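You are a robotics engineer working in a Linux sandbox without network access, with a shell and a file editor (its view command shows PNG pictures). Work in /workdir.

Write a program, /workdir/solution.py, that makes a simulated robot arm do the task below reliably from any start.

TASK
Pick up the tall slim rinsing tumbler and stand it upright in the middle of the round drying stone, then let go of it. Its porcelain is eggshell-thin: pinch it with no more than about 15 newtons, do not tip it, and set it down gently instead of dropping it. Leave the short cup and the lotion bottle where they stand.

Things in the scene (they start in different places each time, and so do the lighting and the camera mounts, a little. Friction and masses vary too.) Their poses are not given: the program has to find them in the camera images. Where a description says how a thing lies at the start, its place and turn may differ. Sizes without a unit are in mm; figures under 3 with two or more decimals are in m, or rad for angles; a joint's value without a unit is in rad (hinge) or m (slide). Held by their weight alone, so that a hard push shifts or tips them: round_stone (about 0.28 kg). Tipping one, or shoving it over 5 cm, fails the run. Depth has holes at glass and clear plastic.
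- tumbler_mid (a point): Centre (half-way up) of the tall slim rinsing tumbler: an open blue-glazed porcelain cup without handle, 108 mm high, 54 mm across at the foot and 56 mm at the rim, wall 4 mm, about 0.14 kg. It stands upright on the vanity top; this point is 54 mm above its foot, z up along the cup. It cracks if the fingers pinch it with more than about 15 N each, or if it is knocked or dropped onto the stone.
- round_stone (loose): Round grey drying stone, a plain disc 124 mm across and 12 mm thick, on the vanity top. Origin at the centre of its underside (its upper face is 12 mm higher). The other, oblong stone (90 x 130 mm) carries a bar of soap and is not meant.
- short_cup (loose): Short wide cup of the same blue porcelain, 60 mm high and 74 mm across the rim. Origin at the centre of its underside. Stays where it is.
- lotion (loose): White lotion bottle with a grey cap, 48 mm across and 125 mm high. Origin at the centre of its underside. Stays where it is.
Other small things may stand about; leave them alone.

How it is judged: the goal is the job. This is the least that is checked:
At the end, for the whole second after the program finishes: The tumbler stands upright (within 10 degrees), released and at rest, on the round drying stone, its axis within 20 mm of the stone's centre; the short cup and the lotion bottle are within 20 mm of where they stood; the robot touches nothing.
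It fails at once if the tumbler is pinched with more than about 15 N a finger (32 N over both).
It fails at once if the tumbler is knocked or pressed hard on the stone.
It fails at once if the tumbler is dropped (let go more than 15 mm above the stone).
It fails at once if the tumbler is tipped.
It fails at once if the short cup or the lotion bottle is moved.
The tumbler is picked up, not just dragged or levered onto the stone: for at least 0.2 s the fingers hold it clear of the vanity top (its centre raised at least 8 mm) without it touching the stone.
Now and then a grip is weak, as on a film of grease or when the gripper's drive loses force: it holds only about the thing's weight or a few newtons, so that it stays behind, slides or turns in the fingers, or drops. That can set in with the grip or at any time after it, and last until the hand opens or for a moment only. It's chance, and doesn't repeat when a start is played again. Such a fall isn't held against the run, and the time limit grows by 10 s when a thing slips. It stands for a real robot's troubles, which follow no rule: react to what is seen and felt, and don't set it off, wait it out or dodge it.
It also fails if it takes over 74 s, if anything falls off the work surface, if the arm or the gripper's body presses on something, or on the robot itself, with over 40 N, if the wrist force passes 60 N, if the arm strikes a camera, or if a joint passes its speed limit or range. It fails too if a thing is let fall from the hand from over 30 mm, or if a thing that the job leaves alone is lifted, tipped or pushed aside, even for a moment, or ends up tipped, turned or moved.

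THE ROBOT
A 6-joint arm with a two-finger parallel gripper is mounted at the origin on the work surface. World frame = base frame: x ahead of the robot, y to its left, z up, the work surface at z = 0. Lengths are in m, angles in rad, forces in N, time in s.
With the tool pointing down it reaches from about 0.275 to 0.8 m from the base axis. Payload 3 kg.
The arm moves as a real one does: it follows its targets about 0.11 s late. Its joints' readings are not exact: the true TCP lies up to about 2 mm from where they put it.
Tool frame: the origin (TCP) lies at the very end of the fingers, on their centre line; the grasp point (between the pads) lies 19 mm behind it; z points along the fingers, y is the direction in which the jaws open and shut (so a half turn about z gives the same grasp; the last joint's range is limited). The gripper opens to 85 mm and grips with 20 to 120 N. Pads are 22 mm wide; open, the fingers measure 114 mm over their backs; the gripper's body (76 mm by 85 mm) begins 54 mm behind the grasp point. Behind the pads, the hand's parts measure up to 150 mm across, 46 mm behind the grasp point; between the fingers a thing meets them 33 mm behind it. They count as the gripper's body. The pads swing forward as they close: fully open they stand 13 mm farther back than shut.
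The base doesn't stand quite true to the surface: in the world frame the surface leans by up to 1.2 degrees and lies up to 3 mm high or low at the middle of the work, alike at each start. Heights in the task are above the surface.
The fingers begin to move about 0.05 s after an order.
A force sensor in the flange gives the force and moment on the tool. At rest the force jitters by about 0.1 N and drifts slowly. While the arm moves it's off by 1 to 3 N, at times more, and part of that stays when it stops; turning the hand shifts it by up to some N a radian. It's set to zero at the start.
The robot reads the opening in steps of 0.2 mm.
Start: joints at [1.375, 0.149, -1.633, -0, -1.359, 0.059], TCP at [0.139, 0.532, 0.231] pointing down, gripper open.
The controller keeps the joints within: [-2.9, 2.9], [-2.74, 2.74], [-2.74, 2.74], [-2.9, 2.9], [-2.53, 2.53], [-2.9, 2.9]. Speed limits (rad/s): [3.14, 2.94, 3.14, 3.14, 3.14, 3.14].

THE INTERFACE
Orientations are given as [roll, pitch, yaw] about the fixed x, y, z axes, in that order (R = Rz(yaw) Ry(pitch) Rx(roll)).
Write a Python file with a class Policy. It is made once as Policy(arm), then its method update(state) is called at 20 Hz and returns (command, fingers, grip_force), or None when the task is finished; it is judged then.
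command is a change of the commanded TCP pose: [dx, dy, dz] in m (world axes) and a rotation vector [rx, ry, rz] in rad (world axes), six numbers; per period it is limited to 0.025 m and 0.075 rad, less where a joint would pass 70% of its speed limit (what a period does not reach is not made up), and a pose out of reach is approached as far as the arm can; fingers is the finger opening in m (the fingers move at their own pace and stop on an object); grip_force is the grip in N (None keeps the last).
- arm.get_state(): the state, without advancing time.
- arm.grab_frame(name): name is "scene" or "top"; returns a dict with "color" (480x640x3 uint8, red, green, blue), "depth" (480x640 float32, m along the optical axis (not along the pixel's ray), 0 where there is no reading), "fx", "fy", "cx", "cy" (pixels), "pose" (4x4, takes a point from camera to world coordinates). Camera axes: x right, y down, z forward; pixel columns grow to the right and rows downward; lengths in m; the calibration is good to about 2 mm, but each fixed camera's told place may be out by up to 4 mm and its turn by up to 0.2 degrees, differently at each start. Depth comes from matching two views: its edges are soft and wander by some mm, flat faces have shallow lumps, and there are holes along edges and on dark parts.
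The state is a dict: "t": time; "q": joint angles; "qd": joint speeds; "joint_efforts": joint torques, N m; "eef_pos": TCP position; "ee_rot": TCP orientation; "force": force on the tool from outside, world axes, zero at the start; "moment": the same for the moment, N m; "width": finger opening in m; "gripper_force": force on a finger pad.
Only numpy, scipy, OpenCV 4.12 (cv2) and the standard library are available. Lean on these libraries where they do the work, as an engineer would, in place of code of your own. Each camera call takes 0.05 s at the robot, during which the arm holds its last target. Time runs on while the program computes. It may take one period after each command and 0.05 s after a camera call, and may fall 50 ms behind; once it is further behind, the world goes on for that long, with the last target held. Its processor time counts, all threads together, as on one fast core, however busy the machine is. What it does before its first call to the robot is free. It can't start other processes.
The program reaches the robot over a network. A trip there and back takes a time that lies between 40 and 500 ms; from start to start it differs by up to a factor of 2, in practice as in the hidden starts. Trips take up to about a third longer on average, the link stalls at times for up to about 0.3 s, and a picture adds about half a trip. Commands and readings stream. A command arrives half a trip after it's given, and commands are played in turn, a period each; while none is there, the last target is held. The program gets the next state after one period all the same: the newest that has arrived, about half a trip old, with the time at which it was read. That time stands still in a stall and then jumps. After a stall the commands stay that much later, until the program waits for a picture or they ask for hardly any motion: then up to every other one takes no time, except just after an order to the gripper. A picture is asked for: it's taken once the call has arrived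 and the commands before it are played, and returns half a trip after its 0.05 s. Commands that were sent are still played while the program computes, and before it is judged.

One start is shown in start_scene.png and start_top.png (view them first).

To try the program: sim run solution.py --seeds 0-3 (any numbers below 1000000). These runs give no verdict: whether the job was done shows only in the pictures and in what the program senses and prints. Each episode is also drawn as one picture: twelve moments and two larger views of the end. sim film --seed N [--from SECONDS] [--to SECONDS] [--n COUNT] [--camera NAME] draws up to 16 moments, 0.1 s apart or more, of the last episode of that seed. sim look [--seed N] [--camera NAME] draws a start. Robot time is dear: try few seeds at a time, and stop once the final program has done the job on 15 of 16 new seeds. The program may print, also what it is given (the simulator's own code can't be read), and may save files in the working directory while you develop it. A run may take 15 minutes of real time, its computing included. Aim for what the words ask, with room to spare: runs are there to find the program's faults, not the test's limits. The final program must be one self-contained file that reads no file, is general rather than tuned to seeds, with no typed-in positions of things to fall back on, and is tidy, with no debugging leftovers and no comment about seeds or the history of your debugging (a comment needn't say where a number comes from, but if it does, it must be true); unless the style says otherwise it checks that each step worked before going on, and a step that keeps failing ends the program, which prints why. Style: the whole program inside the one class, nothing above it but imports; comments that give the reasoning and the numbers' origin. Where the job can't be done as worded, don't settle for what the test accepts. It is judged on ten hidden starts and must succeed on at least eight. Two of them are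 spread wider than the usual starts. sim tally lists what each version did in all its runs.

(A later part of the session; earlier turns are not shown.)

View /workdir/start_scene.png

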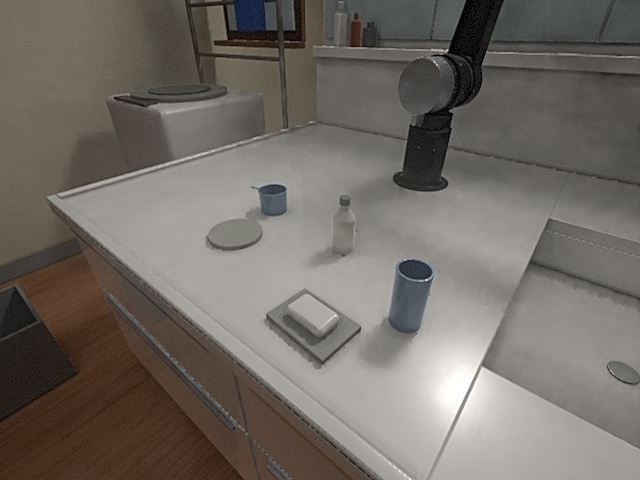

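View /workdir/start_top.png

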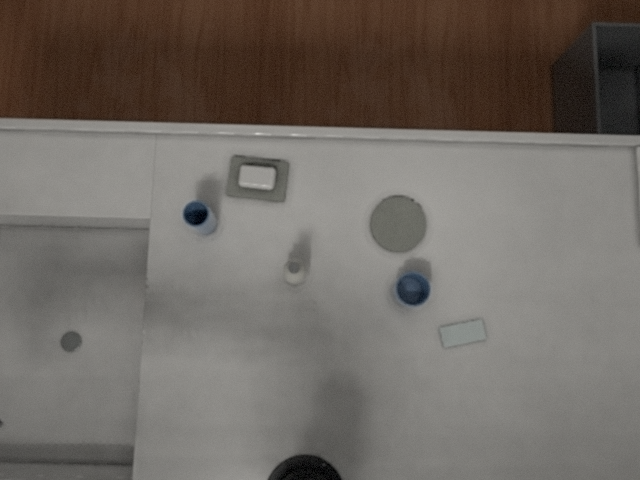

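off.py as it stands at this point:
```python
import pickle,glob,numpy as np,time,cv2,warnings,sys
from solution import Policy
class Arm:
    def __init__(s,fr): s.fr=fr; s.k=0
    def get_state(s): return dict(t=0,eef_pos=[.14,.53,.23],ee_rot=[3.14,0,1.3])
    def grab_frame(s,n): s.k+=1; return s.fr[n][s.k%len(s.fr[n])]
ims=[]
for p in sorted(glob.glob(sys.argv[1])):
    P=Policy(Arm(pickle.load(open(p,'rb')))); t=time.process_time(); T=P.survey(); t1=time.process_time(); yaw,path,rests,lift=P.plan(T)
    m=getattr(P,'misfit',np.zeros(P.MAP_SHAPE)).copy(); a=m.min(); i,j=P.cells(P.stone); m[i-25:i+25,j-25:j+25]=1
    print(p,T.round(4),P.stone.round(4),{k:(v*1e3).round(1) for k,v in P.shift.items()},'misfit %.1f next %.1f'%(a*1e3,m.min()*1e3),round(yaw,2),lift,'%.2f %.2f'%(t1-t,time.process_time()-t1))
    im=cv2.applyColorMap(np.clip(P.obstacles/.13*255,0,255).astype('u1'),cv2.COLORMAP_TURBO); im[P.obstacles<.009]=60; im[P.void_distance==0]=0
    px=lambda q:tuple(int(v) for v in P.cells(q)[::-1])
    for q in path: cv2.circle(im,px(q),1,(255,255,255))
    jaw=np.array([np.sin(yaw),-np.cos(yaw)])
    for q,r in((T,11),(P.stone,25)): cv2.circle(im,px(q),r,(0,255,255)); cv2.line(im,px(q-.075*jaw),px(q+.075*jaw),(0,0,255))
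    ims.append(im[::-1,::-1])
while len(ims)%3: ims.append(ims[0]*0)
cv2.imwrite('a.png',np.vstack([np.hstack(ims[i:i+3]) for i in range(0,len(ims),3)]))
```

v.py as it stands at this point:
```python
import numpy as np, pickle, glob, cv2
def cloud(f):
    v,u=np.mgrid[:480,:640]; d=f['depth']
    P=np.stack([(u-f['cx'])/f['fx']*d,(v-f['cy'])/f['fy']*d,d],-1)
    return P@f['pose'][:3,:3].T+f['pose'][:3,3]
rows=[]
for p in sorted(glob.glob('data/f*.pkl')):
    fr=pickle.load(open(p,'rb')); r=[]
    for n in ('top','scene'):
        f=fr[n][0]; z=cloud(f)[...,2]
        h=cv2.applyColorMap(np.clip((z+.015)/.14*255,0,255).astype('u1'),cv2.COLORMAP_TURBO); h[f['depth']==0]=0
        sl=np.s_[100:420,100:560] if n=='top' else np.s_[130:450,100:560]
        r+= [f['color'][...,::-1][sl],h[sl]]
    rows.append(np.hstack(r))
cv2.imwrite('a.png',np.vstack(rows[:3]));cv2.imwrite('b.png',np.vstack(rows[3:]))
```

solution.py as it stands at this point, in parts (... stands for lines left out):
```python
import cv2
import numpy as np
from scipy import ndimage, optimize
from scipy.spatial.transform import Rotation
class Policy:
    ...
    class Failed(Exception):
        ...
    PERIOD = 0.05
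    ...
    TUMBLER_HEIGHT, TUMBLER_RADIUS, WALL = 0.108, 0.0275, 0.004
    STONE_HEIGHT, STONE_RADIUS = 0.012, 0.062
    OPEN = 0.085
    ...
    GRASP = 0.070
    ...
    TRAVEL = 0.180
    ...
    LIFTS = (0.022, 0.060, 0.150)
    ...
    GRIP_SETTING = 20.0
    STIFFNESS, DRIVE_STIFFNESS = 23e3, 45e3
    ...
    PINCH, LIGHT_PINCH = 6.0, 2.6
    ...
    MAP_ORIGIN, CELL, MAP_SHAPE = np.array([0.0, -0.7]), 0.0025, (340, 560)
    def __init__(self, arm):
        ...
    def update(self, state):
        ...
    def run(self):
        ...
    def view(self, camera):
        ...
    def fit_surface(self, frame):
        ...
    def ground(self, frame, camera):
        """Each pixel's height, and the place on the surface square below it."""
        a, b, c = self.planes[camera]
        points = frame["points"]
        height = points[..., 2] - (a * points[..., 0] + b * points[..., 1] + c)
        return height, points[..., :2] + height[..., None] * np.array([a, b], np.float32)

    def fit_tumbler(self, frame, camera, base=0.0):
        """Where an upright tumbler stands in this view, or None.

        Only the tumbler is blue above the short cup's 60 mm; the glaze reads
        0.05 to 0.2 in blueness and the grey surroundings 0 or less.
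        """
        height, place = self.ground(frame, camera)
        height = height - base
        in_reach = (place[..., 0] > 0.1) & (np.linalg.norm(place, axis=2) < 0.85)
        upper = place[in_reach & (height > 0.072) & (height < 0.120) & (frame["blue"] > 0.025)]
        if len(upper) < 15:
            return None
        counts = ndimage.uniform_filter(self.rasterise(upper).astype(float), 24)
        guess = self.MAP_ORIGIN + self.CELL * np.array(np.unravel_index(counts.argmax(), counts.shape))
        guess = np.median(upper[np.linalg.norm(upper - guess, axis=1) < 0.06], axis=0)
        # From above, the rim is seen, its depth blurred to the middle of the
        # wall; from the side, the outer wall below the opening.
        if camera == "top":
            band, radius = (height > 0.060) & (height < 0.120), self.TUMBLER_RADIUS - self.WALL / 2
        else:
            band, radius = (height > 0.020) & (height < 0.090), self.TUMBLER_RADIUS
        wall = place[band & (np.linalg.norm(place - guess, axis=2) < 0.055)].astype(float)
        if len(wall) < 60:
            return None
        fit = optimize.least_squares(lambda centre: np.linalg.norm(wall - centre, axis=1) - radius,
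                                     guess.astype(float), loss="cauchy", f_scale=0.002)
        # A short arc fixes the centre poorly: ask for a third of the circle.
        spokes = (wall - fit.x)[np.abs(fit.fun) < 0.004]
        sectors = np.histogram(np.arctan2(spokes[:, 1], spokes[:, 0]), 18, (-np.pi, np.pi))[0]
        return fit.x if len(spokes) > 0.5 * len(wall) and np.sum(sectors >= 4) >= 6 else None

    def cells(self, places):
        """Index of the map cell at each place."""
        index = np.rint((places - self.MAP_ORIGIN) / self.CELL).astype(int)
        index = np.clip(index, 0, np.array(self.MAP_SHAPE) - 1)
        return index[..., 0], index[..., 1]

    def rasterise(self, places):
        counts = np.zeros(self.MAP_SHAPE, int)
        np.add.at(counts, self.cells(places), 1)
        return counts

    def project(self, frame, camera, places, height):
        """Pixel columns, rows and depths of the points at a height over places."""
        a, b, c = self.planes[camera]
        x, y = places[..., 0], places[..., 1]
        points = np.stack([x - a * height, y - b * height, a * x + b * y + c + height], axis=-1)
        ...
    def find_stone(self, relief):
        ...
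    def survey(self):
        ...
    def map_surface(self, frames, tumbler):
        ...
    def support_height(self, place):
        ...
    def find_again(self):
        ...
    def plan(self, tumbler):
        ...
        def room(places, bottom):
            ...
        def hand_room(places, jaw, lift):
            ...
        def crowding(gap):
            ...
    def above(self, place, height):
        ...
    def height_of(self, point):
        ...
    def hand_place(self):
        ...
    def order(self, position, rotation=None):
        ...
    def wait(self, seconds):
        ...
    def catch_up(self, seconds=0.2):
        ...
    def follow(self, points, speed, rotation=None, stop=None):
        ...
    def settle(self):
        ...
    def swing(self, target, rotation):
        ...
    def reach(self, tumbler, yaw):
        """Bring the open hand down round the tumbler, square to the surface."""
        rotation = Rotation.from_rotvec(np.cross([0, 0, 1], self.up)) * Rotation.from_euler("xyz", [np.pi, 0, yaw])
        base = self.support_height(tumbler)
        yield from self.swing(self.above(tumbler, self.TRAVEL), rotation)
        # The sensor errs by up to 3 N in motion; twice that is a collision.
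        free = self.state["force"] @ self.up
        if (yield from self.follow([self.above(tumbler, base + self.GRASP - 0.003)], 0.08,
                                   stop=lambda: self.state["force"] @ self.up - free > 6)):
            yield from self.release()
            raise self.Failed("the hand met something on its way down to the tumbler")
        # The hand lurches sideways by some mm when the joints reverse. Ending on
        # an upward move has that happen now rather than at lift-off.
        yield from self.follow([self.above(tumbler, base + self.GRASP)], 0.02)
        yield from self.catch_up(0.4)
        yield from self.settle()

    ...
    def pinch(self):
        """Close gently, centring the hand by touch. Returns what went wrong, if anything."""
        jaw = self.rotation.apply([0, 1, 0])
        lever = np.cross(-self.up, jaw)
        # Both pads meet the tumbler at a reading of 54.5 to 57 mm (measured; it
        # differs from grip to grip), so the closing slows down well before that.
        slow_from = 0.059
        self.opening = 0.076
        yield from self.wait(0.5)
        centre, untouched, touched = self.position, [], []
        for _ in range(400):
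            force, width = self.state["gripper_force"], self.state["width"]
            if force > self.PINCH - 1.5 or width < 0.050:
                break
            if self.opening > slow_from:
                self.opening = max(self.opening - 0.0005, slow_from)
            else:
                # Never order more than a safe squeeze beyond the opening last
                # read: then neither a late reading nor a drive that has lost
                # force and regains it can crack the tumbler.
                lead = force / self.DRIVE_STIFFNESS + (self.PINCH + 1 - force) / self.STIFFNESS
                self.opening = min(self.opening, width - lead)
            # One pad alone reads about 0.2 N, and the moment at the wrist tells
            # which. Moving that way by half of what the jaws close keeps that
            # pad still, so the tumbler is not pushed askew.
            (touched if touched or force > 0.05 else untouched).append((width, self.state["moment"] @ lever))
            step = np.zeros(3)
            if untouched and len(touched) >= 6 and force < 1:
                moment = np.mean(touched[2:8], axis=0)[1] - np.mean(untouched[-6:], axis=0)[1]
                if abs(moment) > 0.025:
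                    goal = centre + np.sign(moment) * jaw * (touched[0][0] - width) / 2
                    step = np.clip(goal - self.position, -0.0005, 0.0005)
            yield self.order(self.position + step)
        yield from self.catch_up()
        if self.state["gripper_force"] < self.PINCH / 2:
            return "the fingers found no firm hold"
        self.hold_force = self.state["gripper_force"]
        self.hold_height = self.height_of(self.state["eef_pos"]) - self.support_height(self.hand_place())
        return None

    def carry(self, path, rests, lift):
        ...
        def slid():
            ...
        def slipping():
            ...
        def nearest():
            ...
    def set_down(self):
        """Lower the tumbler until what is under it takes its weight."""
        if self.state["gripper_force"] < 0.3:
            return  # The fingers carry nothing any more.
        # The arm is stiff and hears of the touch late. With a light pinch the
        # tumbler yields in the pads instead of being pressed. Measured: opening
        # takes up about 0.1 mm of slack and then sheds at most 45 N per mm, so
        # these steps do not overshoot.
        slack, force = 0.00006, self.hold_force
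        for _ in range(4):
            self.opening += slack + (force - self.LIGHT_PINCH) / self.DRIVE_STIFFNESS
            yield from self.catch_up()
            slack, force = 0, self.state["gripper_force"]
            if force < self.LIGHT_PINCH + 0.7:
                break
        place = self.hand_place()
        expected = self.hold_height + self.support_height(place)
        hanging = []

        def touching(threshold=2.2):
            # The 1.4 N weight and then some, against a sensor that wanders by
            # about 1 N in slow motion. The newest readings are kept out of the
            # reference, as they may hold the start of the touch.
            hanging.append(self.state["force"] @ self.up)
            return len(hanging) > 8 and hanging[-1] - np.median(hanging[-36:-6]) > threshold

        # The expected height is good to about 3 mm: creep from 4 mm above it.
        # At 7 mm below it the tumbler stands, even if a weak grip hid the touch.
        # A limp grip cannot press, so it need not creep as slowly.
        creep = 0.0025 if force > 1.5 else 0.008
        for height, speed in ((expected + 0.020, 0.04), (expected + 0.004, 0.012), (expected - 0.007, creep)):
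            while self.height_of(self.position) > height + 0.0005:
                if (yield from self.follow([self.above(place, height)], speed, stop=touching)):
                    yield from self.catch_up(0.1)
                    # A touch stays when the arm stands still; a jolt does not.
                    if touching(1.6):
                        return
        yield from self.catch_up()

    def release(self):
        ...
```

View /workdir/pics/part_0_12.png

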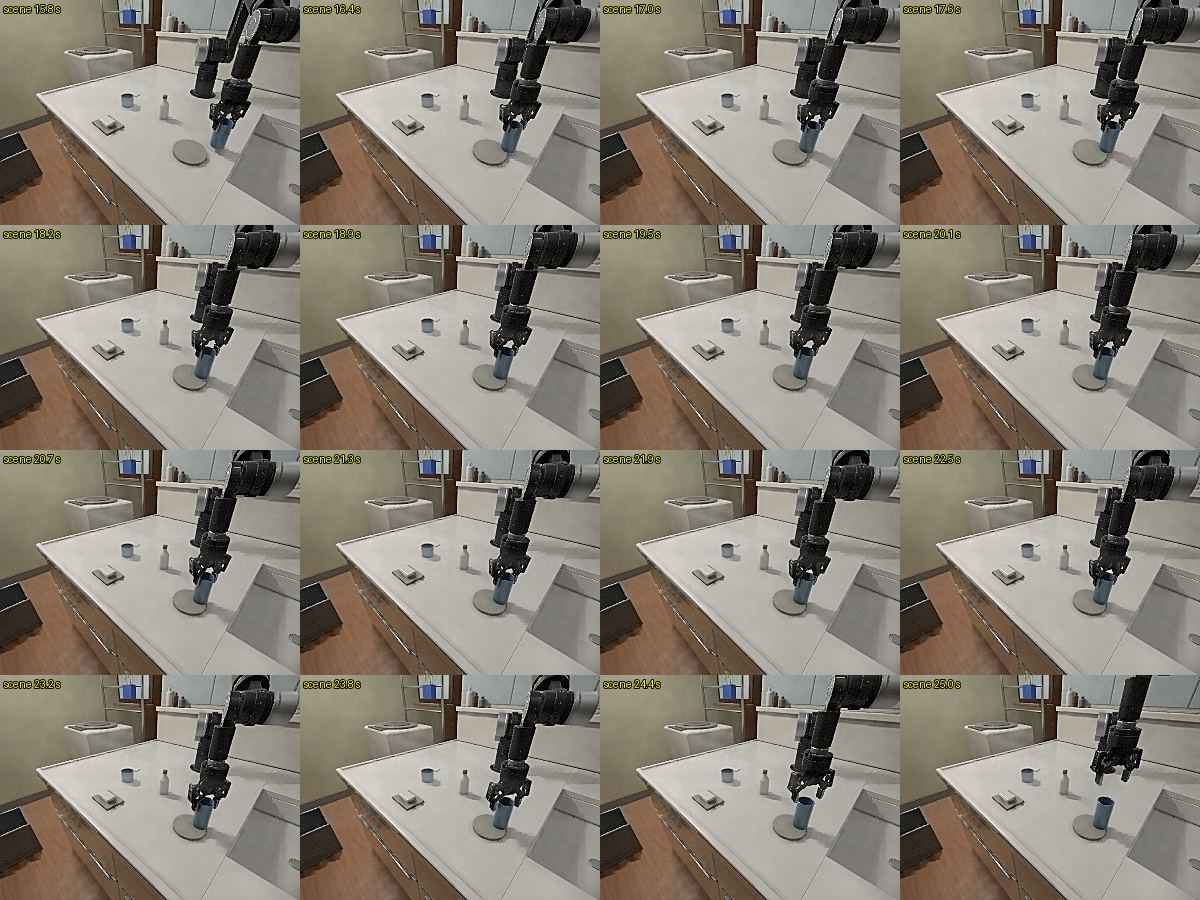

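```bash
cd /workdir; cat > chk.py <<'E'
import pickle,glob,numpy as np
from solution import Policy
np.set_printoptions(precision=3,suppress=True)
class Arm:
    def __init__(s,fr): s.fr=fr; s.k=0
    def get_state(s): return dict(t=0,eef_pos=[.14,.53,.23],ee_rot=[3.14,0,1.3])
    def grab_frame(s,n): s.k+=1; return s.fr[n][s.k%len(s.fr[n])]
for p in sorted(glob.glob('data/V*.pkl')):
    V=pickle.load(open(p,'rb')); fr={c:[v[3] for v in V[:4] if v[0]==c] for c in('top','scene')}
    P=Policy(Arm(fr)); T=P.survey(); out=[]
    for c in fr:
        f=P.view(c); h,pl=P.ground(f,c); d=np.linalg.norm(pl-T,axis=2); up=(h>.072)&(h<.12)&(pl[...,0]>.1)&(np.linalg.norm(pl,axis=2)<.85)
        oth=up&(d>.07)&(pl[...,0]>.25)&(abs(pl[...,1])<.4)
        out.append('%s table %.3f tum %.3f n%d other95 %.3f n%d'%(c,np.median(f['blue'][(abs(h)<.004)]),np.median(f['blue'][up&(d<.04)]),(f['blue'][up&(d<.04)]>.025).sum(),np.percentile(f['blue'][oth],95),(f['blue'][up&(d>.07)]>.025).sum()))
    L=pickle.load(open(p.replace('V','L'),'rb')); C=[l for l in L if l['tag']=='carry'][:36]
    lurch=max(np.linalg.norm((l['eef_pos']-C[0]['eef_pos'])[:2]) for l in C) if C else 0
    print(p[5:-4],*out,P.seen_from_side,'lurch %.1f'%(lurch*1e3))
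E
python3 chk.py
```

```text
V24385_6448 top table -0.026 tum 0.104 n148 other95 -0.009 n5 scene table -0.037 tum 0.101 n328 other95 -0.008 n16 True lurch 0.0
V24515_8679 top table -0.023 tum 0.101 n213 other95 -0.006 n6 scene table -0.020 tum 0.066 n1174 other95 0.004 n1 True lurch 4.1
V24515_8681 top table -0.023 tum 0.092 n183 other95 -0.004 n3 scene table -0.026 tum 0.094 n411 other95 -0.002 n21 True lurch 1.2
V24515_8683 top table -0.012 tum 0.111 n108 other95 -0.011 n6 scene table -0.014 tum 0.115 n572 other95 -0.013 n30 True lurch 3.0
V24515_8685 top table -0.026 tum 0.104 n148 other95 -0.009 n5 scene table -0.037 tum 0.101 n328 other95 -0.008 n16 True lurch 2.3
V24571_12631 top table -0.021 tum 0.059 n50 other95 -0.007 n0 scene table -0.028 tum 0.053 n681 other95 -0.026 n0 True lurch 2.5
V24571_12632 top table -0.020 tum 0.112 n185 other95 -0.002 n0 scene table -0.030 tum 0.107 n1087 other95 -0.017 n0 True lurch 1.8
V24571_12633 top table -0.015 tum 0.114 n45 other95 -0.004 n13 scene table -0.022 tum 0.040 n428 other95 -0.018 n2 True lurch 4.0
V24571_12634 top table -0.018 tum 0.096 n169 other95 -0.017 n0 scene table -0.017 tum 0.101 n907 other95 -0.020 n2 True lurch 4.4
V24678_18235 top table -0.013 tum 0.059 n71 other95 -0.010 n0 scene table -0.021 tum 0.053 n750 other95 -0.021 n0 True lurch 3.2
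V24716_19624 top table -0.018 tum 0.104 n46 other95 -0.010 n0 scene table -0.023 tum 0.082 n409 other95 -0.022 n1 True lurch 2.1
V24754_20970 top table -0.010 tum 0.102 n222 other95 -0.003 n0 scene table -0.020 tum 0.112 n1070 other95 -0.020 n1 True lurch 1.8
```

```bash
cd /workdir; python3 - <<'E'
s=open('solution.py').read()
def rep(a,b):
    global s
    assert s.count(a)==1,a
    s=s.replace(a,b)
rep("base + self.GRASP - 0.003)","base + self.GRASP)")
rep('''        # The hand lurches sideways by some mm when the joints reverse. Ending on
        # an upward move has that happen now rather than at lift-off.
        yield from self.follow([self.above(tumbler, base + self.GRASP)], 0.02)
        yield from self.catch_up(0.4)
''','')
i=s.index("    def fit_tumbler("); j=s.index("    def cells(")
s=s[:i]+'''    def fit_tumbler(self, frame, camera, base=0.0):
        """Where an upright tumbler, its foot at height base, stands in this view, or None."""
        height, place = self.ground(frame, camera)
        in_reach = (place[..., 0] > 0.1) & (np.linalg.norm(place, axis=2) < 0.85)
        # Taking the vanity top as white cancels the colour of the light. The
        # glaze then reads 0.06 or more (measured), the bottle 0.03 at most.
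        blue = frame["blue"] - np.median(frame["blue"][in_reach & (np.abs(height) < 0.005)]) > 0.04
        height = height - base
        # The short cup, just as blue, ends at 60 mm.
        upper = place[in_reach & blue & (height > 0.070) & (height < 0.120)]
        # From above, the rim is seen, its depth blurred to the middle of the
        # wall; from the side, the outer wall below the opening.
        if camera == "top":
            band, radius = (height > 0.060) & (height < 0.120), self.TUMBLER_RADIUS - self.WALL / 2
        else:
            band, radius = (height > 0.020) & (height < 0.090), self.TUMBLER_RADIUS
        # Try the densest patches of tall blue until one has the tumbler's shape.
        for _ in range(4):
            if len(upper) < 15:
                break
            counts = ndimage.uniform_filter(self.rasterise(upper).astype(float), 24)
            peak = self.MAP_ORIGIN + self.CELL * np.array(np.unravel_index(counts.argmax(), counts.shape))
            near = np.linalg.norm(upper - peak, axis=1) < 0.06
            guess, upper = np.median(upper[near], axis=0), upper[~near]
            centre = self.fit_circle(place[band & (np.linalg.norm(place - guess, axis=2) < 0.055)], guess, radius)
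            if centre is not None:
                return centre
        return None

    @staticmethod
    def fit_circle(places, guess, radius):
        """Centre of the circle of this radius that most places lie on, or None."""
        if len(places) < 60:
            return None
        fit = optimize.least_squares(lambda centre: np.linalg.norm(places - centre, axis=1) - radius,
                                     guess.astype(float), loss="cauchy", f_scale=0.002)
        # A short arc fixes the centre poorly: ask for a third of the circle.
        spokes = (places - fit.x)[np.abs(fit.fun) < 0.004]
        sectors = np.histogram(np.arctan2(spokes[:, 1], spokes[:, 0]), 18, (-np.pi, np.pi))[0]
        return fit.x if len(spokes) > 0.5 * len(places) and np.sum(sectors >= 4) >= 6 else None

'''+s[j:]
rep('''        for _ in range(400):
            force, width = self.state["gripper_force"], self.state["width"]
            if force > self.PINCH - 1.5 or width < 0.050:
                break
''','''        last_opening, idle = self.opening, 0.0
        # 2 s without progress is longer than any trip and stall of the link.
        while idle < 2.0:
            force, width = self.state["gripper_force"], self.state["width"]
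            if force > self.PINCH - 1.5 or width < 0.050:
                break
''')
rep('''            # One pad alone reads about 0.2 N,''','''            idle += self.PERIOD
            if self.opening < last_opening - 0.0001:
                last_opening, idle = self.opening, 0.0
            # One pad alone reads 0.2 to 0.4 N,''')
rep('''        hanging = []

''','''        # A tumbler still in the pads cannot hang more than about 30 mm lower than it was taken.
        if self.height_of(self.position) > expected + 0.035:
            yield from self.follow([self.above(place, expected + 0.030)], 0.06)
            yield from self.settle()
        hanging = []

''')
rep("((expected + 0.020, 0.04), (expected + 0.004, 0.012)","((expected + 0.004, 0.012)")
open('solution.py','w').write(s)
E
python3 chk.py | awk '{print $1,$(NF-2)}' | xargs; OMP_NUM_THREADS=1 python3 off.py 'data/f*.pkl' | cut -c1-130
cat > pt.py <<'E'
exec(open('chk.py').read().split('for p in')[0])
P=Policy(Arm(pickle.load(open('data/f1_878.pkl','rb')))); T=P.survey(); O=P.obstacles.copy()
for h in (.03,.125):
    P.obstacles=O.copy(); P.obstacles[:,P.cells(np.array([0,.1]))[1]]=h
    y,path,rests,lift=P.plan(T); print(h,lift,rests.astype(int))
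E
python3 pt.py; cat solution.py
```

```text
V24385_6448 True V24515_8679 True V24515_8681 True V24515_8683 True V24515_8685 True V24571_12631 True V24571_12632 True V24571_12633 True V24571_12634 True V24678_18235 True V24716_19624 True V24754_20970 True
data/f0_876.pkl [ 0.4591 -0.2298] [ 0.5365 -0.0885] {'top': array([1.4, 0.9]), 'scene': array([-1.4, -0.9])} misfit 0.0 next 0.0 -
data/f1_878.pkl [ 0.5497 -0.019 ] [0.6632 0.2188] {'top': array([-2.5,  2.3]), 'scene': array([ 2.5, -2.3])} misfit 0.0 next 0.0 -
data/f2_877.pkl [0.5144 0.2807] [0.634 0.069] {'top': array([-1.3, -1.3]), 'scene': array([1.3, 1.3])} misfit 0.0 next 0.0 0.56 0.
data/f3_875.pkl [ 0.5039 -0.2115] [ 0.5715 -0.061 ] {'top': array([ 3.1, -3.8]), 'scene': array([-3.1,  3.8])} misfit 0.0 next 0.0
data/f4_1923.pkl [0.4944 0.1112] [ 0.593 -0.107] {'top': array([-0.1, -1.5]), 'scene': array([0.1, 1.5])} misfit 0.0 next 0.0 0.53
data/f5_1926.pkl [0.3188 0.2974] [0.6395 0.1375] {'top': array([ 0.6, -0.2]), 'scene': array([-0.6,  0.2])} misfit 0.0 next 0.0 1.
0.03 0.06 [1 1 1 1 1 1 1 1 1 1 1 1 1 1 1 1 1 1 1 1 1 1 0 0 0 0 0 0 0 0 0 0 0 0 0 0 0
 0 0 0 0 0 0 0 0 0 0 0 0 0 1 1 1 1 1 1 1 1 1 1]
0.125 0.15 [1 1 1 1 1 1 1 1 1 1 1 0 0 0 0 0 0 0 0 0 0 0 0 0 0 0 0 0 0 0 0 0 0 0 0 0 0
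 0 0 0 0 0 0 0 0 0 0 0 0 0 1 1 1 1 1 1 1 1 1 1]
import cv2
import numpy as np
from scipy import ndimage, optimize
from scipy.spatial.transform import Rotation


class Policy:
    """Stand the tall tumbler on the round stone.

    The job is one generator, run(), that yields a pose change per period.
    Lengths are in m; a "height" is measured from the vanity top.
    """

    class Failed(Exception):
        """A step that cannot be made to work; the text says why."""

    PERIOD = 0.05

    # Sizes given in the task.
    TUMBLER_HEIGHT, TUMBLER_RADIUS, WALL = 0.108, 0.0275, 0.004
    STONE_HEIGHT, STONE_RADIUS = 0.012, 0.062
    OPEN = 0.085

    # Height of the TCP over the tumbler's foot. The rim is then 38 mm deep in
    # the hand, which has room for 52 mm, so a height error of 10 mm is harmless.
    GRASP = 0.070
    # TCP height for moving the empty hand: 55 mm over the bottle, the tallest thing.
    TRAVEL = 0.180
    # Heights for the foot while carrying. The lowest clears the stone by 10 mm
    # and keeps a fall short; the others serve only if no low way is free.
    LIFTS = (0.022, 0.060, 0.150)

    # The gripper's least force setting, 20 N, would crack the tumbler, so the
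    # pinch is set through the opening. Measured on the tumbler: the pad force
    # rises about 23 N per mm of ordered opening, and the fingers stay 1 mm wider than
    # ordered per 45 N.
    GRIP_SETTING = 20.0
    STIFFNESS, DRIVE_STIFFNESS = 23e3, 45e3
    # 6 N holds the 1.4 N weight down to a friction of 0.12, and stays under
    # 10 N with the 0.2 mm steps of the reading. The light pinch is for setting down.
    PINCH, LIGHT_PINCH = 6.0, 2.6

    # Map of the surface within reach: its corner, cell size and cell counts.
    MAP_ORIGIN, CELL, MAP_SHAPE = np.array([0.0, -0.7]), 0.0025, (340, 560)

    def __init__(self, arm):
        self.arm = arm
        self.state = arm.get_state()
        self.position = np.array(self.state["eef_pos"], float)
        self.rotation = Rotation.from_euler("xyz", self.state["ee_rot"])
        self.home = self.position.copy()
        self.opening = self.OPEN
        self.steps = self.run()

    def update(self, state):
        if state["t"] >= self.state["t"]:
            self.state = state
        try:
            return next(self.steps), self.opening, self.GRIP_SETTING
        except StopIteration:
            return None
        except self.Failed as reason:
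            print("Giving up:", reason)
            return None

    # ---------------------------------------------------------------- the job

    def run(self):
        tumbler = self.survey()
        for _ in range(4):
            yaw, path, rests, lift = self.plan(tumbler)
            yield from self.reach(tumbler, yaw)
            trouble = yield from self.pinch()
            if not trouble:
                trouble = yield from self.carry(path, rests, lift)
                yield from self.set_down()
            yield from self.release()
            tumbler = yield from self.find_again()
            miss = np.linalg.norm(tumbler - self.stone)
            # Half the 20 mm allowed, which leaves room for the cameras' error.
            if miss < 0.010:
                print(f"The tumbler stands {miss * 1e3:.0f} mm from the stone's centre.")
                return
            print(f"Trying again at {self.state['t']:.1f} s:", trouble or "it stands off centre")
        raise self.Failed("four tries did not bring the tumbler to the stone's centre")

    # ------------------------------------------------------------- perception

    def view(self, camera):
        """A frame, with each pixel's world point and blueness added."""
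        frame = dict(self.arm.grab_frame(camera))
        self.state = self.arm.get_state()
        depth, pose = frame["depth"], frame["pose"].astype(np.float32)
        rows, cols = np.indices(depth.shape, np.float32)
        rays = np.dstack([(cols - frame["cx"]) / frame["fx"],
                          (rows - frame["cy"]) / frame["fy"], np.ones_like(rows)])
        frame["points"] = cv2.transform(rays * depth[..., None], pose[:3])
        frame["points"][depth <= 0] = np.nan
        red, green, blue = cv2.split(cv2.GaussianBlur(frame["color"].astype(np.float32), (0, 0), 1))
        frame["blue"] = (blue - red) / (red + green + blue + 10)
        return frame

    def fit_surface(self, frame):
        """The vanity top as z = a x + b y + c, as this camera sees it."""
        points = frame["points"][::4, ::4].reshape(-1, 3).astype(float)
        reach = np.hypot(points[:, 0], points[:, 1])
        # A lean of 1.2 degrees plus the cameras' error stays within 25 mm of z = 0.
        points = points[(points[:, 0] > 0.1) & (reach > 0.2) & (reach < 0.75)
                        & (np.abs(points[:, 2]) < 0.025)]
        if len(points) < 500:
            raise self.Failed("the vanity top is not in view")
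        basis = np.c_[points[:, :2], np.ones(len(points))]
        keep = np.ones(len(points), bool)
        for band in (0.010, 0.006, 0.004, 0.004, 0.004):
            plane = np.linalg.lstsq(basis[keep], points[keep, 2], rcond=None)[0]
            keep = np.abs(basis @ plane - points[:, 2]) < band
        return plane

    def ground(self, frame, camera):
        """Each pixel's height, and the place on the surface square below it."""
        a, b, c = self.planes[camera]
        points = frame["points"]
        height = points[..., 2] - (a * points[..., 0] + b * points[..., 1] + c)
        return height, points[..., :2] + height[..., None] * np.array([a, b], np.float32)

    def fit_tumbler(self, frame, camera, base=0.0):
        """Where an upright tumbler, its foot at height base, stands in this view, or None."""
        height, place = self.ground(frame, camera)
        in_reach = (place[..., 0] > 0.1) & (np.linalg.norm(place, axis=2) < 0.85)
        # Taking the vanity top as white cancels the colour of the light. The
        # glaze then reads 0.06 or more (measured), the bottle 0.03 at most.
        blue = frame["blue"] - np.median(frame["blue"][in_reach & (np.abs(height) < 0.005)]) > 0.04
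        height = height - base
        # The short cup, just as blue, ends at 60 mm.
        upper = place[in_reach & blue & (height > 0.070) & (height < 0.120)]
        # From above, the rim is seen, its depth blurred to the middle of the
        # wall; from the side, the outer wall below the opening.
        if camera == "top":
            band, radius = (height > 0.060) & (height < 0.120), self.TUMBLER_RADIUS - self.WALL / 2
        else:
            band, radius = (height > 0.020) & (height < 0.090), self.TUMBLER_RADIUS
        # Try the densest patches of tall blue until one has the tumbler's shape.
        for _ in range(4):
            if len(upper) < 15:
                break
            counts = ndimage.uniform_filter(self.rasterise(upper).astype(float), 24)
            peak = self.MAP_ORIGIN + self.CELL * np.array(np.unravel_index(counts.argmax(), counts.shape))
            near = np.linalg.norm(upper - peak, axis=1) < 0.06
            guess, upper = np.median(upper[near], axis=0), upper[~near]
            centre = self.fit_circle(place[band & (np.linalg.norm(place - guess, axis=2) < 0.055)], guess, radius)
            if centre is not None:
                return centre
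        return None

    @staticmethod
    def fit_circle(places, guess, radius):
        """Centre of the circle of this radius that most places lie on, or None."""
        if len(places) < 60:
            return None
        fit = optimize.least_squares(lambda centre: np.linalg.norm(places - centre, axis=1) - radius,
                                     guess.astype(float), loss="cauchy", f_scale=0.002)
        # A short arc fixes the centre poorly: ask for a third of the circle.
        spokes = (places - fit.x)[np.abs(fit.fun) < 0.004]
        sectors = np.histogram(np.arctan2(spokes[:, 1], spokes[:, 0]), 18, (-np.pi, np.pi))[0]
        return fit.x if len(spokes) > 0.5 * len(places) and np.sum(sectors >= 4) >= 6 else None

    def cells(self, places):
        """Index of the map cell at each place."""
        index = np.rint((places - self.MAP_ORIGIN) / self.CELL).astype(int)
        index = np.clip(index, 0, np.array(self.MAP_SHAPE) - 1)
        return index[..., 0], index[..., 1]

    def rasterise(self, places):
        counts = np.zeros(self.MAP_SHAPE, int)
        np.add.at(counts, self.cells(places), 1)
        return counts

    def project(self, frame, camera, places, height):
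        """Pixel columns, rows and depths of the points at a height over places."""
        a, b, c = self.planes[camera]
        x, y = places[..., 0], places[..., 1]
        points = np.stack([x - a * height, y - b * height, a * x + b * y + c + height], axis=-1)
        x, y, z = np.moveaxis((points - frame["pose"][:3, 3]) @ frame["pose"][:3, :3], -1, 0)
        return ((x / z * frame["fx"] + frame["cx"]).astype(np.float32),
                (y / z * frame["fy"] + frame["cy"]).astype(np.float32), z)

    def find_stone(self, relief):
        """Centre of the disc that lies 12 mm high with bare surface around it."""
        radius = np.hypot(*np.mgrid[-32:33, -32:33]) * self.CELL
        # Depth edges wander, so a band 4 mm either side of the edge is left out.
        disc = (radius < self.STONE_RADIUS - 0.004).astype(np.float32)
        ring = ((radius > self.STONE_RADIUS + 0.004) & (radius < 0.080)).astype(np.float32)
        misfit = sum(cv2.filter2D(np.fmin(np.abs(relief - level), self.STONE_HEIGHT), -1, mask / mask.sum())
                     for level, mask in ((self.STONE_HEIGHT, disc), (0.0, ring)))
        # Bare surface scores about 12 mm.
        if misfit.min() > 0.008:
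            return None
        return self.MAP_ORIGIN + self.CELL * np.argwhere(misfit < misfit.min() + 0.0003).mean(axis=0)

    def survey(self):
        """Map the surface, the stone and the obstacles; return the tumbler's place."""
        for _ in range(3):
            views = {camera: [self.view(camera) for _ in range(2)] for camera in ("top", "scene")}
            self.planes = {camera: np.mean([self.fit_surface(f) for f in frames], axis=0)
                           for camera, frames in views.items()}
            seen = {}
            for camera, frames in views.items():
                fits = [p for p in (self.fit_tumbler(f, camera) for f in frames) if p is not None]
                if fits:
                    seen[camera] = np.mean(fits, axis=0)
            # The cameras' stated errors explain a disagreement up to about 15 mm.
            if len(seen) == 2 and np.linalg.norm(seen["top"] - seen["scene"]) > 0.018:
                del seen["scene"]
            if not seen:
                continue
            tumbler = np.mean(list(seen.values()), axis=0)
            # Shifting each camera to agree on the tumbler cancels most of its
            # mounting error from the way between tumbler and stone.
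            self.shift = {camera: tumbler - seen.get(camera, tumbler) for camera in views}
            self.seen_from_side = "scene" in seen
            # The side camera is half as far from the surface and errs less in height.
            self.surface = (self.planes["top"] + self.planes["scene"]) / 2
            self.surface[2] += (self.planes["scene"] - self.surface) @ [*tumbler, 1] / 2
            normal = np.array([-self.surface[0], -self.surface[1], 1.0])
            self.up = normal / np.linalg.norm(normal)
            if self.map_surface(views["top"], tumbler):
                return tumbler
        raise self.Failed("the round stone was not found" if seen else "the tumbler was not found")

    def map_surface(self, frames, tumbler):
        """Find the stone and map what is in the way; False if there is no stone."""
        grid = self.MAP_ORIGIN + self.CELL * np.moveaxis(np.indices(self.MAP_SHAPE), 0, -1)
        grounds = [self.ground(frame, "top") for frame in frames]
        height = np.ma.masked_invalid([h for h, _ in grounds]).mean(axis=0).filled(np.nan).astype(np.float32)
        cols, rows, _ = self.project(frames[0], "top", grid - self.shift["top"], self.STONE_HEIGHT / 2)
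        relief = cv2.remap(height, cols, rows, cv2.INTER_NEAREST, borderValue=np.nan)
        self.stone = self.find_stone(relief)
        if self.stone is None:
            return False
        # Obstacles: the greatest height in each cell. The median removes single
        # noisy pixels; anything over 0.2 m is the robot or a wall.
        smooth = cv2.medianBlur(np.nan_to_num(height), 3)
        # The tumbler is blanked out, with 5 pixels more for its soft depth edge.
        angles = np.linspace(0, 2 * np.pi, 24)
        circle = tumbler - self.shift["top"] + self.TUMBLER_RADIUS * np.c_[np.cos(angles), np.sin(angles)]
        outline = np.vstack([np.column_stack(self.project(frames[0], "top", circle, h)[:2])
                             for h in (0.0, self.TUMBLER_HEIGHT)])
        hull = cv2.convexHull(np.rint(outline).astype(np.int32))
        cv2.fillConvexPoly(smooth, hull, 0)
        cv2.polylines(smooth, [hull], True, 0, 10)
        self.obstacles = np.zeros(self.MAP_SHAPE, np.float32)
        for _, place in grounds:
            solid = np.isfinite(place[..., 0]) & (smooth < 0.2)
            np.maximum.at(self.obstacles, self.cells(place[solid] + self.shift["top"]), smooth[solid])
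        # Nor is the stone an obstacle.
        self.obstacles[(np.linalg.norm(grid - self.stone, axis=2) < self.STONE_RADIUS + 0.008)
                       & (self.obstacles < 2 * self.STONE_HEIGHT)] = 0
        # The sink, the floor, and wide depth holes (glass) are no place to carry over.
        void = ndimage.binary_opening(~(relief > -0.015), np.ones((7, 7)))
        self.void_distance = ndimage.distance_transform_edt(~void) * self.CELL
< truncated lines 272-309 >
...uarter turn of the arm's bearing keep the last joint in range.
        middle = (tumbler + self.stone) / 2
        yaws = np.arctan2(middle[1], middle[0]) + np.radians(np.arange(-90, 90, 15))
        fields = {}

        def room(places, bottom):
            """Distance to whatever reaches up to a part whose underside is this high."""
            if bottom not in fields:
                # Thin rims read up to 15 mm too low; below 9 mm it is depth noise.
                free = self.obstacles < max(bottom - 0.015, 0.009)
                fields[bottom] = ndimage.distance_transform_edt(free) * self.CELL
            return fields[bottom][self.cells(places)]

        def hand_room(places, jaw, lift):
            """The fingers count as 150 x 50 mm, the body 73 mm higher as a 114 mm disc."""
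            fingers = [room(places + k * jaw, self.GRASP + lift) - 0.025 for k in (-0.05, -0.025, 0, 0.025, 0.05)]
            return np.min(fingers + [room(places, self.GRASP + lift + 0.073) - 0.057], axis=0)

        def crowding(gap):
            """0 for a gap of 35 mm or more, 1 for none."""
            return np.clip(1 - gap / 0.035, 0, None) ** 2

        for lift in self.LIFTS:
            foot = room(paths, lift) - self.TUMBLER_RADIUS
            void = self.void_distance[self.cells(paths)] - self.TUMBLER_RADIUS
            options = []
            for yaw in yaws:
                jaw = np.array([np.sin(yaw), -np.cos(yaw)])
                ends = hand_room(paths[0, [0, -1]], jaw, 0.0).min()
                # On a low way there must be room to put the tumbler down anywhere.
                gaps = np.minimum(foot, hand_room(paths, jaw, lift - self.LIFTS[0]))
                # Costs are in metres of detour. Jaws that close along the way
                # keep a slipping tumbler from toppling forward, so they are preferred.
                cost = (lengths * (1 + 10 * crowding(gaps).mean(axis=1) + 3 * crowding(void).mean(axis=1))
                        + 2 * crowding(ends) + 0.1 * abs(jaw @ across))
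                # 12 mm covers the map's error and the arm's wander, unless the
                # tumbler already stands closer than that to something.
                free = reachable & (gaps.min(axis=1) >= min(0.012, foot[0, 0] - self.CELL)) & (ends > 0.004)
                if free.any():
                    best = np.argmin(np.where(free, cost, np.inf))
                    options.append((cost[best], yaw, jaw, paths[best]))
            if options:
                _, yaw, jaw, path = min(options, key=lambda option: option[0])
                # Off the stone the whole foot must be clear of it; on it, 20 mm
                # between the axis and the edge is a safe stand.
                to_edge = np.linalg.norm(path - self.stone, axis=1) - self.STONE_RADIUS
                rests = (((to_edge < -0.020) | (to_edge > self.TUMBLER_RADIUS + 0.008))
                         & (room(path, 0.0) > self.TUMBLER_RADIUS + 0.005) & (hand_room(path, jaw, 0.0) > 0.004)
                         & (self.void_distance[self.cells(path)] > self.TUMBLER_RADIUS))
                rests[[0, -1]] = True
                return yaw, path, rests, lift
        raise self.Failed("there is no room for the hand at the tumbler or on the way to the stone")

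    # ----------------------------------------------------------------- motion

    def above(self, place, height):
        """World point at a height over a place on the surface."""
        return np.array([*place, self.surface @ [*place, 1]]) + height * self.up

    def height_of(self, point):
        return (point[2] - self.surface @ [*point[:2], 1]) * self.up[2]

    def hand_place(self):
        return (self.position - self.height_of(self.position) * self.up)[:2]

    def order(self, position, rotation=None):
        """The command that takes the commanded pose to a new one."""
        rotation = self.rotation if rotation is None else rotation
        command = np.r_[position - self.position, (rotation * self.rotation.inv()).as_rotvec()]
        self.position, self.rotation = position, rotation
        return command

    def wait(self, seconds):
        for _ in range(round(seconds / self.PERIOD)):
            yield np.zeros(6)

    def catch_up(self, seconds=0.2):
        """Get a state read this long after the last order, whatever the link's delay.

        A picture is taken only once all earlier commands have been played.
        """
        yield from self.wait(seconds)
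        self.arm.grab_frame("top")
        self.state = self.arm.get_state()

    def follow(self, points, speed, rotation=None, stop=None):
        """Move along a line of points with soft ends; True if stop() cut it short."""
        points = np.vstack([self.position, points])
        along = np.r_[0, np.cumsum(np.linalg.norm(np.diff(points, axis=0), axis=1) + 1e-9)]
        start = self.rotation
        turn = np.zeros(3) if rotation is None else (rotation * start.inv()).as_rotvec()
        # Turning at 0.9 rad/s stays well under the command and joint speed limits.
        count = int(max(along[-1] / speed, np.linalg.norm(turn) / 0.9) / self.PERIOD) + 1
        pace = np.convolve(np.ones(count), np.hanning(12)[1:-1])
        for share in np.cumsum(pace) / pace.sum():
            if stop and stop():
                return True
            position = np.array([np.interp(share * along[-1], along, axis) for axis in points.T])
            yield self.order(position, Rotation.from_rotvec(share * turn) * start)
        return False

    def settle(self):
        """Wait until the arm has arrived where it was sent."""
        for _ in range(60):
            # The joints stick, which leaves the arm up to about 1 mm off at rest.
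            if np.linalg.norm(self.state["eef_pos"] - self.position) < 0.002:
                return
            yield np.zeros(6)
        raise self.Failed("the arm does not reach its target")

    def swing(self, target, rotation):
        """Move the empty hand on an arc round the base, so that it stays within reach."""
        ends = [(np.hypot(p[0], p[1]), np.arctan2(p[1], p[0]), p[2]) for p in (self.position, target)]
        radius, bearing, z = np.linspace(*ends, 30).T
        yield from self.follow(np.c_[radius * np.cos(bearing), radius * np.sin(bearing), z], 0.3, rotation)
        yield from self.settle()

    def reach(self, tumbler, yaw):
        """Bring the open hand down round the tumbler, square to the surface."""
        rotation = Rotation.from_rotvec(np.cross([0, 0, 1], self.up)) * Rotation.from_euler("xyz", [np.pi, 0, yaw])
        base = self.support_height(tumbler)
        yield from self.swing(self.above(tumbler, self.TRAVEL), rotation)
        # The sensor errs by up to 3 N in motion; twice that is a collision.
        free = self.state["force"] @ self.up
        if (yield from self.follow([self.above(tumbler, base + self.GRASP)], 0.08,
                                   stop=lambda: self.state["force"] @ self.up - free > 6)):
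            yield from self.release()
            raise self.Failed("the hand met something on its way down to the tumbler")
        yield from self.settle()

    # --------------------------------------------------------------- handling

    def pinch(self):
        """Close gently, centring the hand by touch. Returns what went wrong, if anything."""
        jaw = self.rotation.apply([0, 1, 0])
        lever = np.cross(-self.up, jaw)
        # Both pads meet the tumbler at a reading of 54.5 to 57 mm (measured; it
        # differs from grip to grip), so the closing slows down well before that.
        slow_from = 0.059
        self.opening = 0.076
        yield from self.wait(0.5)
        centre, untouched, touched = self.position, [], []
        last_opening, idle = self.opening, 0.0
        # 2 s without progress is longer than any trip and stall of the link.
        while idle < 2.0:
            force, width = self.state["gripper_force"], self.state["width"]
            if force > self.PINCH - 1.5 or width < 0.050:
                break
            if self.opening > slow_from:
                self.opening = max(self.opening - 0.0005, slow_from)
            else:
                # Never order more than a safe squeeze beyond the opening last
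                # read: then neither a late reading nor a drive that has lost
                # force and regains it can crack the tumbler.
                lead = force / self.DRIVE_STIFFNESS + (self.PINCH + 1 - force) / self.STIFFNESS
                self.opening = min(self.opening, width - lead)
            idle += self.PERIOD
            if self.opening < last_opening - 0.0001:
                last_opening, idle = self.opening, 0.0
            # One pad alone reads 0.2 to 0.4 N, and the moment at the wrist tells
            # which. Moving that way by half of what the jaws close keeps that
            # pad still, so the tumbler is not pushed askew.
            (touched if touched or force > 0.05 else untouched).append((width, self.state["moment"] @ lever))
            step = np.zeros(3)
            if untouched and len(touched) >= 6 and force < 1:
                moment = np.mean(touched[2:8], axis=0)[1] - np.mean(untouched[-6:], axis=0)[1]
                if abs(moment) > 0.025:
                    goal = centre + np.sign(moment) * jaw * (touched[0][0] - width) / 2
                    step = np.clip(goal - self.position, -0.0005, 0.0005)
            yield self.order(self.position + step)
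        yield from self.catch_up()
        if self.state["gripper_force"] < self.PINCH / 2:
            return "the fingers found no firm hold"
        self.hold_force = self.state["gripper_force"]
        self.hold_height = self.height_of(self.state["eef_pos"]) - self.support_height(self.hand_place())
        return None

    def carry(self, path, rests, lift):
        """Lift the tumbler and take it over the stone. Returns what went wrong, if anything."""
        firm = self.hold_force

        def slid():
            # Measured: the pad force falls 1.5 % per mm that the tumbler slides
            # toward the fingertips. A failing drive shows here too.
            return (1 - self.state["gripper_force"] / firm) / 15

        def slipping():
            return slid() > 0.005  # Half the clearance over the stone.

        def nearest():
            return np.linalg.norm(path - self.hand_place(), axis=1).argmin()

        # Centring by touch has corrected the cameras, for the stone as well.
        path = path + self.hand_place() - path[0]
        points = np.array([self.above(place, self.GRASP + lift) for place in path])
        yield from self.follow(points[:1], 0.03, stop=lambda: slid() > 0.011)
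        yield from self.settle()
        yield from self.catch_up()
        # The tumbler may seat itself at lift-off, which reads like a short
        # slide. In case it was one, it is carried that much higher.
        if slid() <= 0.011:
            points += max(slid(), 0) * self.up
            firm = self.state["gripper_force"]
        while not slipping():
            # Slow enough that a tumbler that has slid down is not dragged far
            # before the news has crossed the link and the arm has stopped.
            stopped = yield from self.follow(points[nearest():], 0.06, stop=slipping)
            yield from self.settle()
            yield from self.catch_up()
            if not stopped and not slipping():
                return None
        trouble = f"the grip slipped (pad force {self.state['gripper_force']:.1f} N, was {firm:.1f} N)"
        # Go to the closest spot where the tumbler can stand, so not on the
        # stone's edge or on another thing.
        here, spots = nearest(), np.flatnonzero(rests)
        spot = spots[np.abs(spots - here).argmin()]
        if spot != here:
            yield from self.follow(points[np.linspace(here, spot, abs(spot - here) + 1, dtype=int)], 0.04)
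            yield from self.settle()
        return trouble

    def set_down(self):
        """Lower the tumbler until what is under it takes its weight."""
        if self.state["gripper_force"] < 0.3:
            return  # The fingers carry nothing any more.
        # The arm is stiff and hears of the touch late. With a light pinch the
        # tumbler yields in the pads instead of being pressed. Measured: opening
        # takes up about 0.1 mm of slack and then sheds at most 45 N per mm, so
        # these steps do not overshoot.
        slack, force = 0.00006, self.hold_force
        for _ in range(4):
            self.opening += slack + (force - self.LIGHT_PINCH) / self.DRIVE_STIFFNESS
            yield from self.catch_up()
            slack, force = 0, self.state["gripper_force"]
            if force < self.LIGHT_PINCH + 0.7:
                break
        place = self.hand_place()
        expected = self.hold_height + self.support_height(place)
        # A tumbler still in the pads cannot hang more than about 30 mm lower than it was taken.
        if self.height_of(self.position) > expected + 0.035:
            yield from self.follow([self.above(place, expected + 0.030)], 0.06)
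            yield from self.settle()
        hanging = []

        def touching(threshold=2.2):
            # The 1.4 N weight and then some, against a sensor that wanders by
            # about 1 N in slow motion. The newest readings are kept out of the
            # reference, as they may hold the start of the touch.
            hanging.append(self.state["force"] @ self.up)
            return len(hanging) > 8 and hanging[-1] - np.median(hanging[-36:-6]) > threshold

        # The expected height is good to about 3 mm: creep from 4 mm above it.
        # At 7 mm below it the tumbler stands, even if a weak grip hid the touch.
        # A limp grip cannot press, so it need not creep as slowly.
        creep = 0.0025 if force > 1.5 else 0.008
        for height, speed in ((expected + 0.004, 0.012), (expected - 0.007, creep)):
            while self.height_of(self.position) > height + 0.0005:
                if (yield from self.follow([self.above(place, height)], speed, stop=touching)):
                    yield from self.catch_up(0.1)
                    # A touch stays when the arm stands still; a jolt does not.
                    if touching(1.6):
                        return
        yield from self.catch_up()

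    def release(self):
        """Open the hand, slowly at first, and rise clear of the tumbler."""
        step = 0.0002
        while self.opening < self.OPEN:
            self.opening, step = min(self.opening + step, self.OPEN), step + 0.0001
            yield np.zeros(6)
        for _ in range(60):
            if self.state["width"] > self.OPEN - 0.005:
                break
            yield np.zeros(6)
        else:
            raise self.Failed("the fingers do not open")
        yield from self.follow([self.above(self.hand_place(), max(self.TRAVEL, self.height_of(self.position)))], 0.12)
        yield from self.settle()
```

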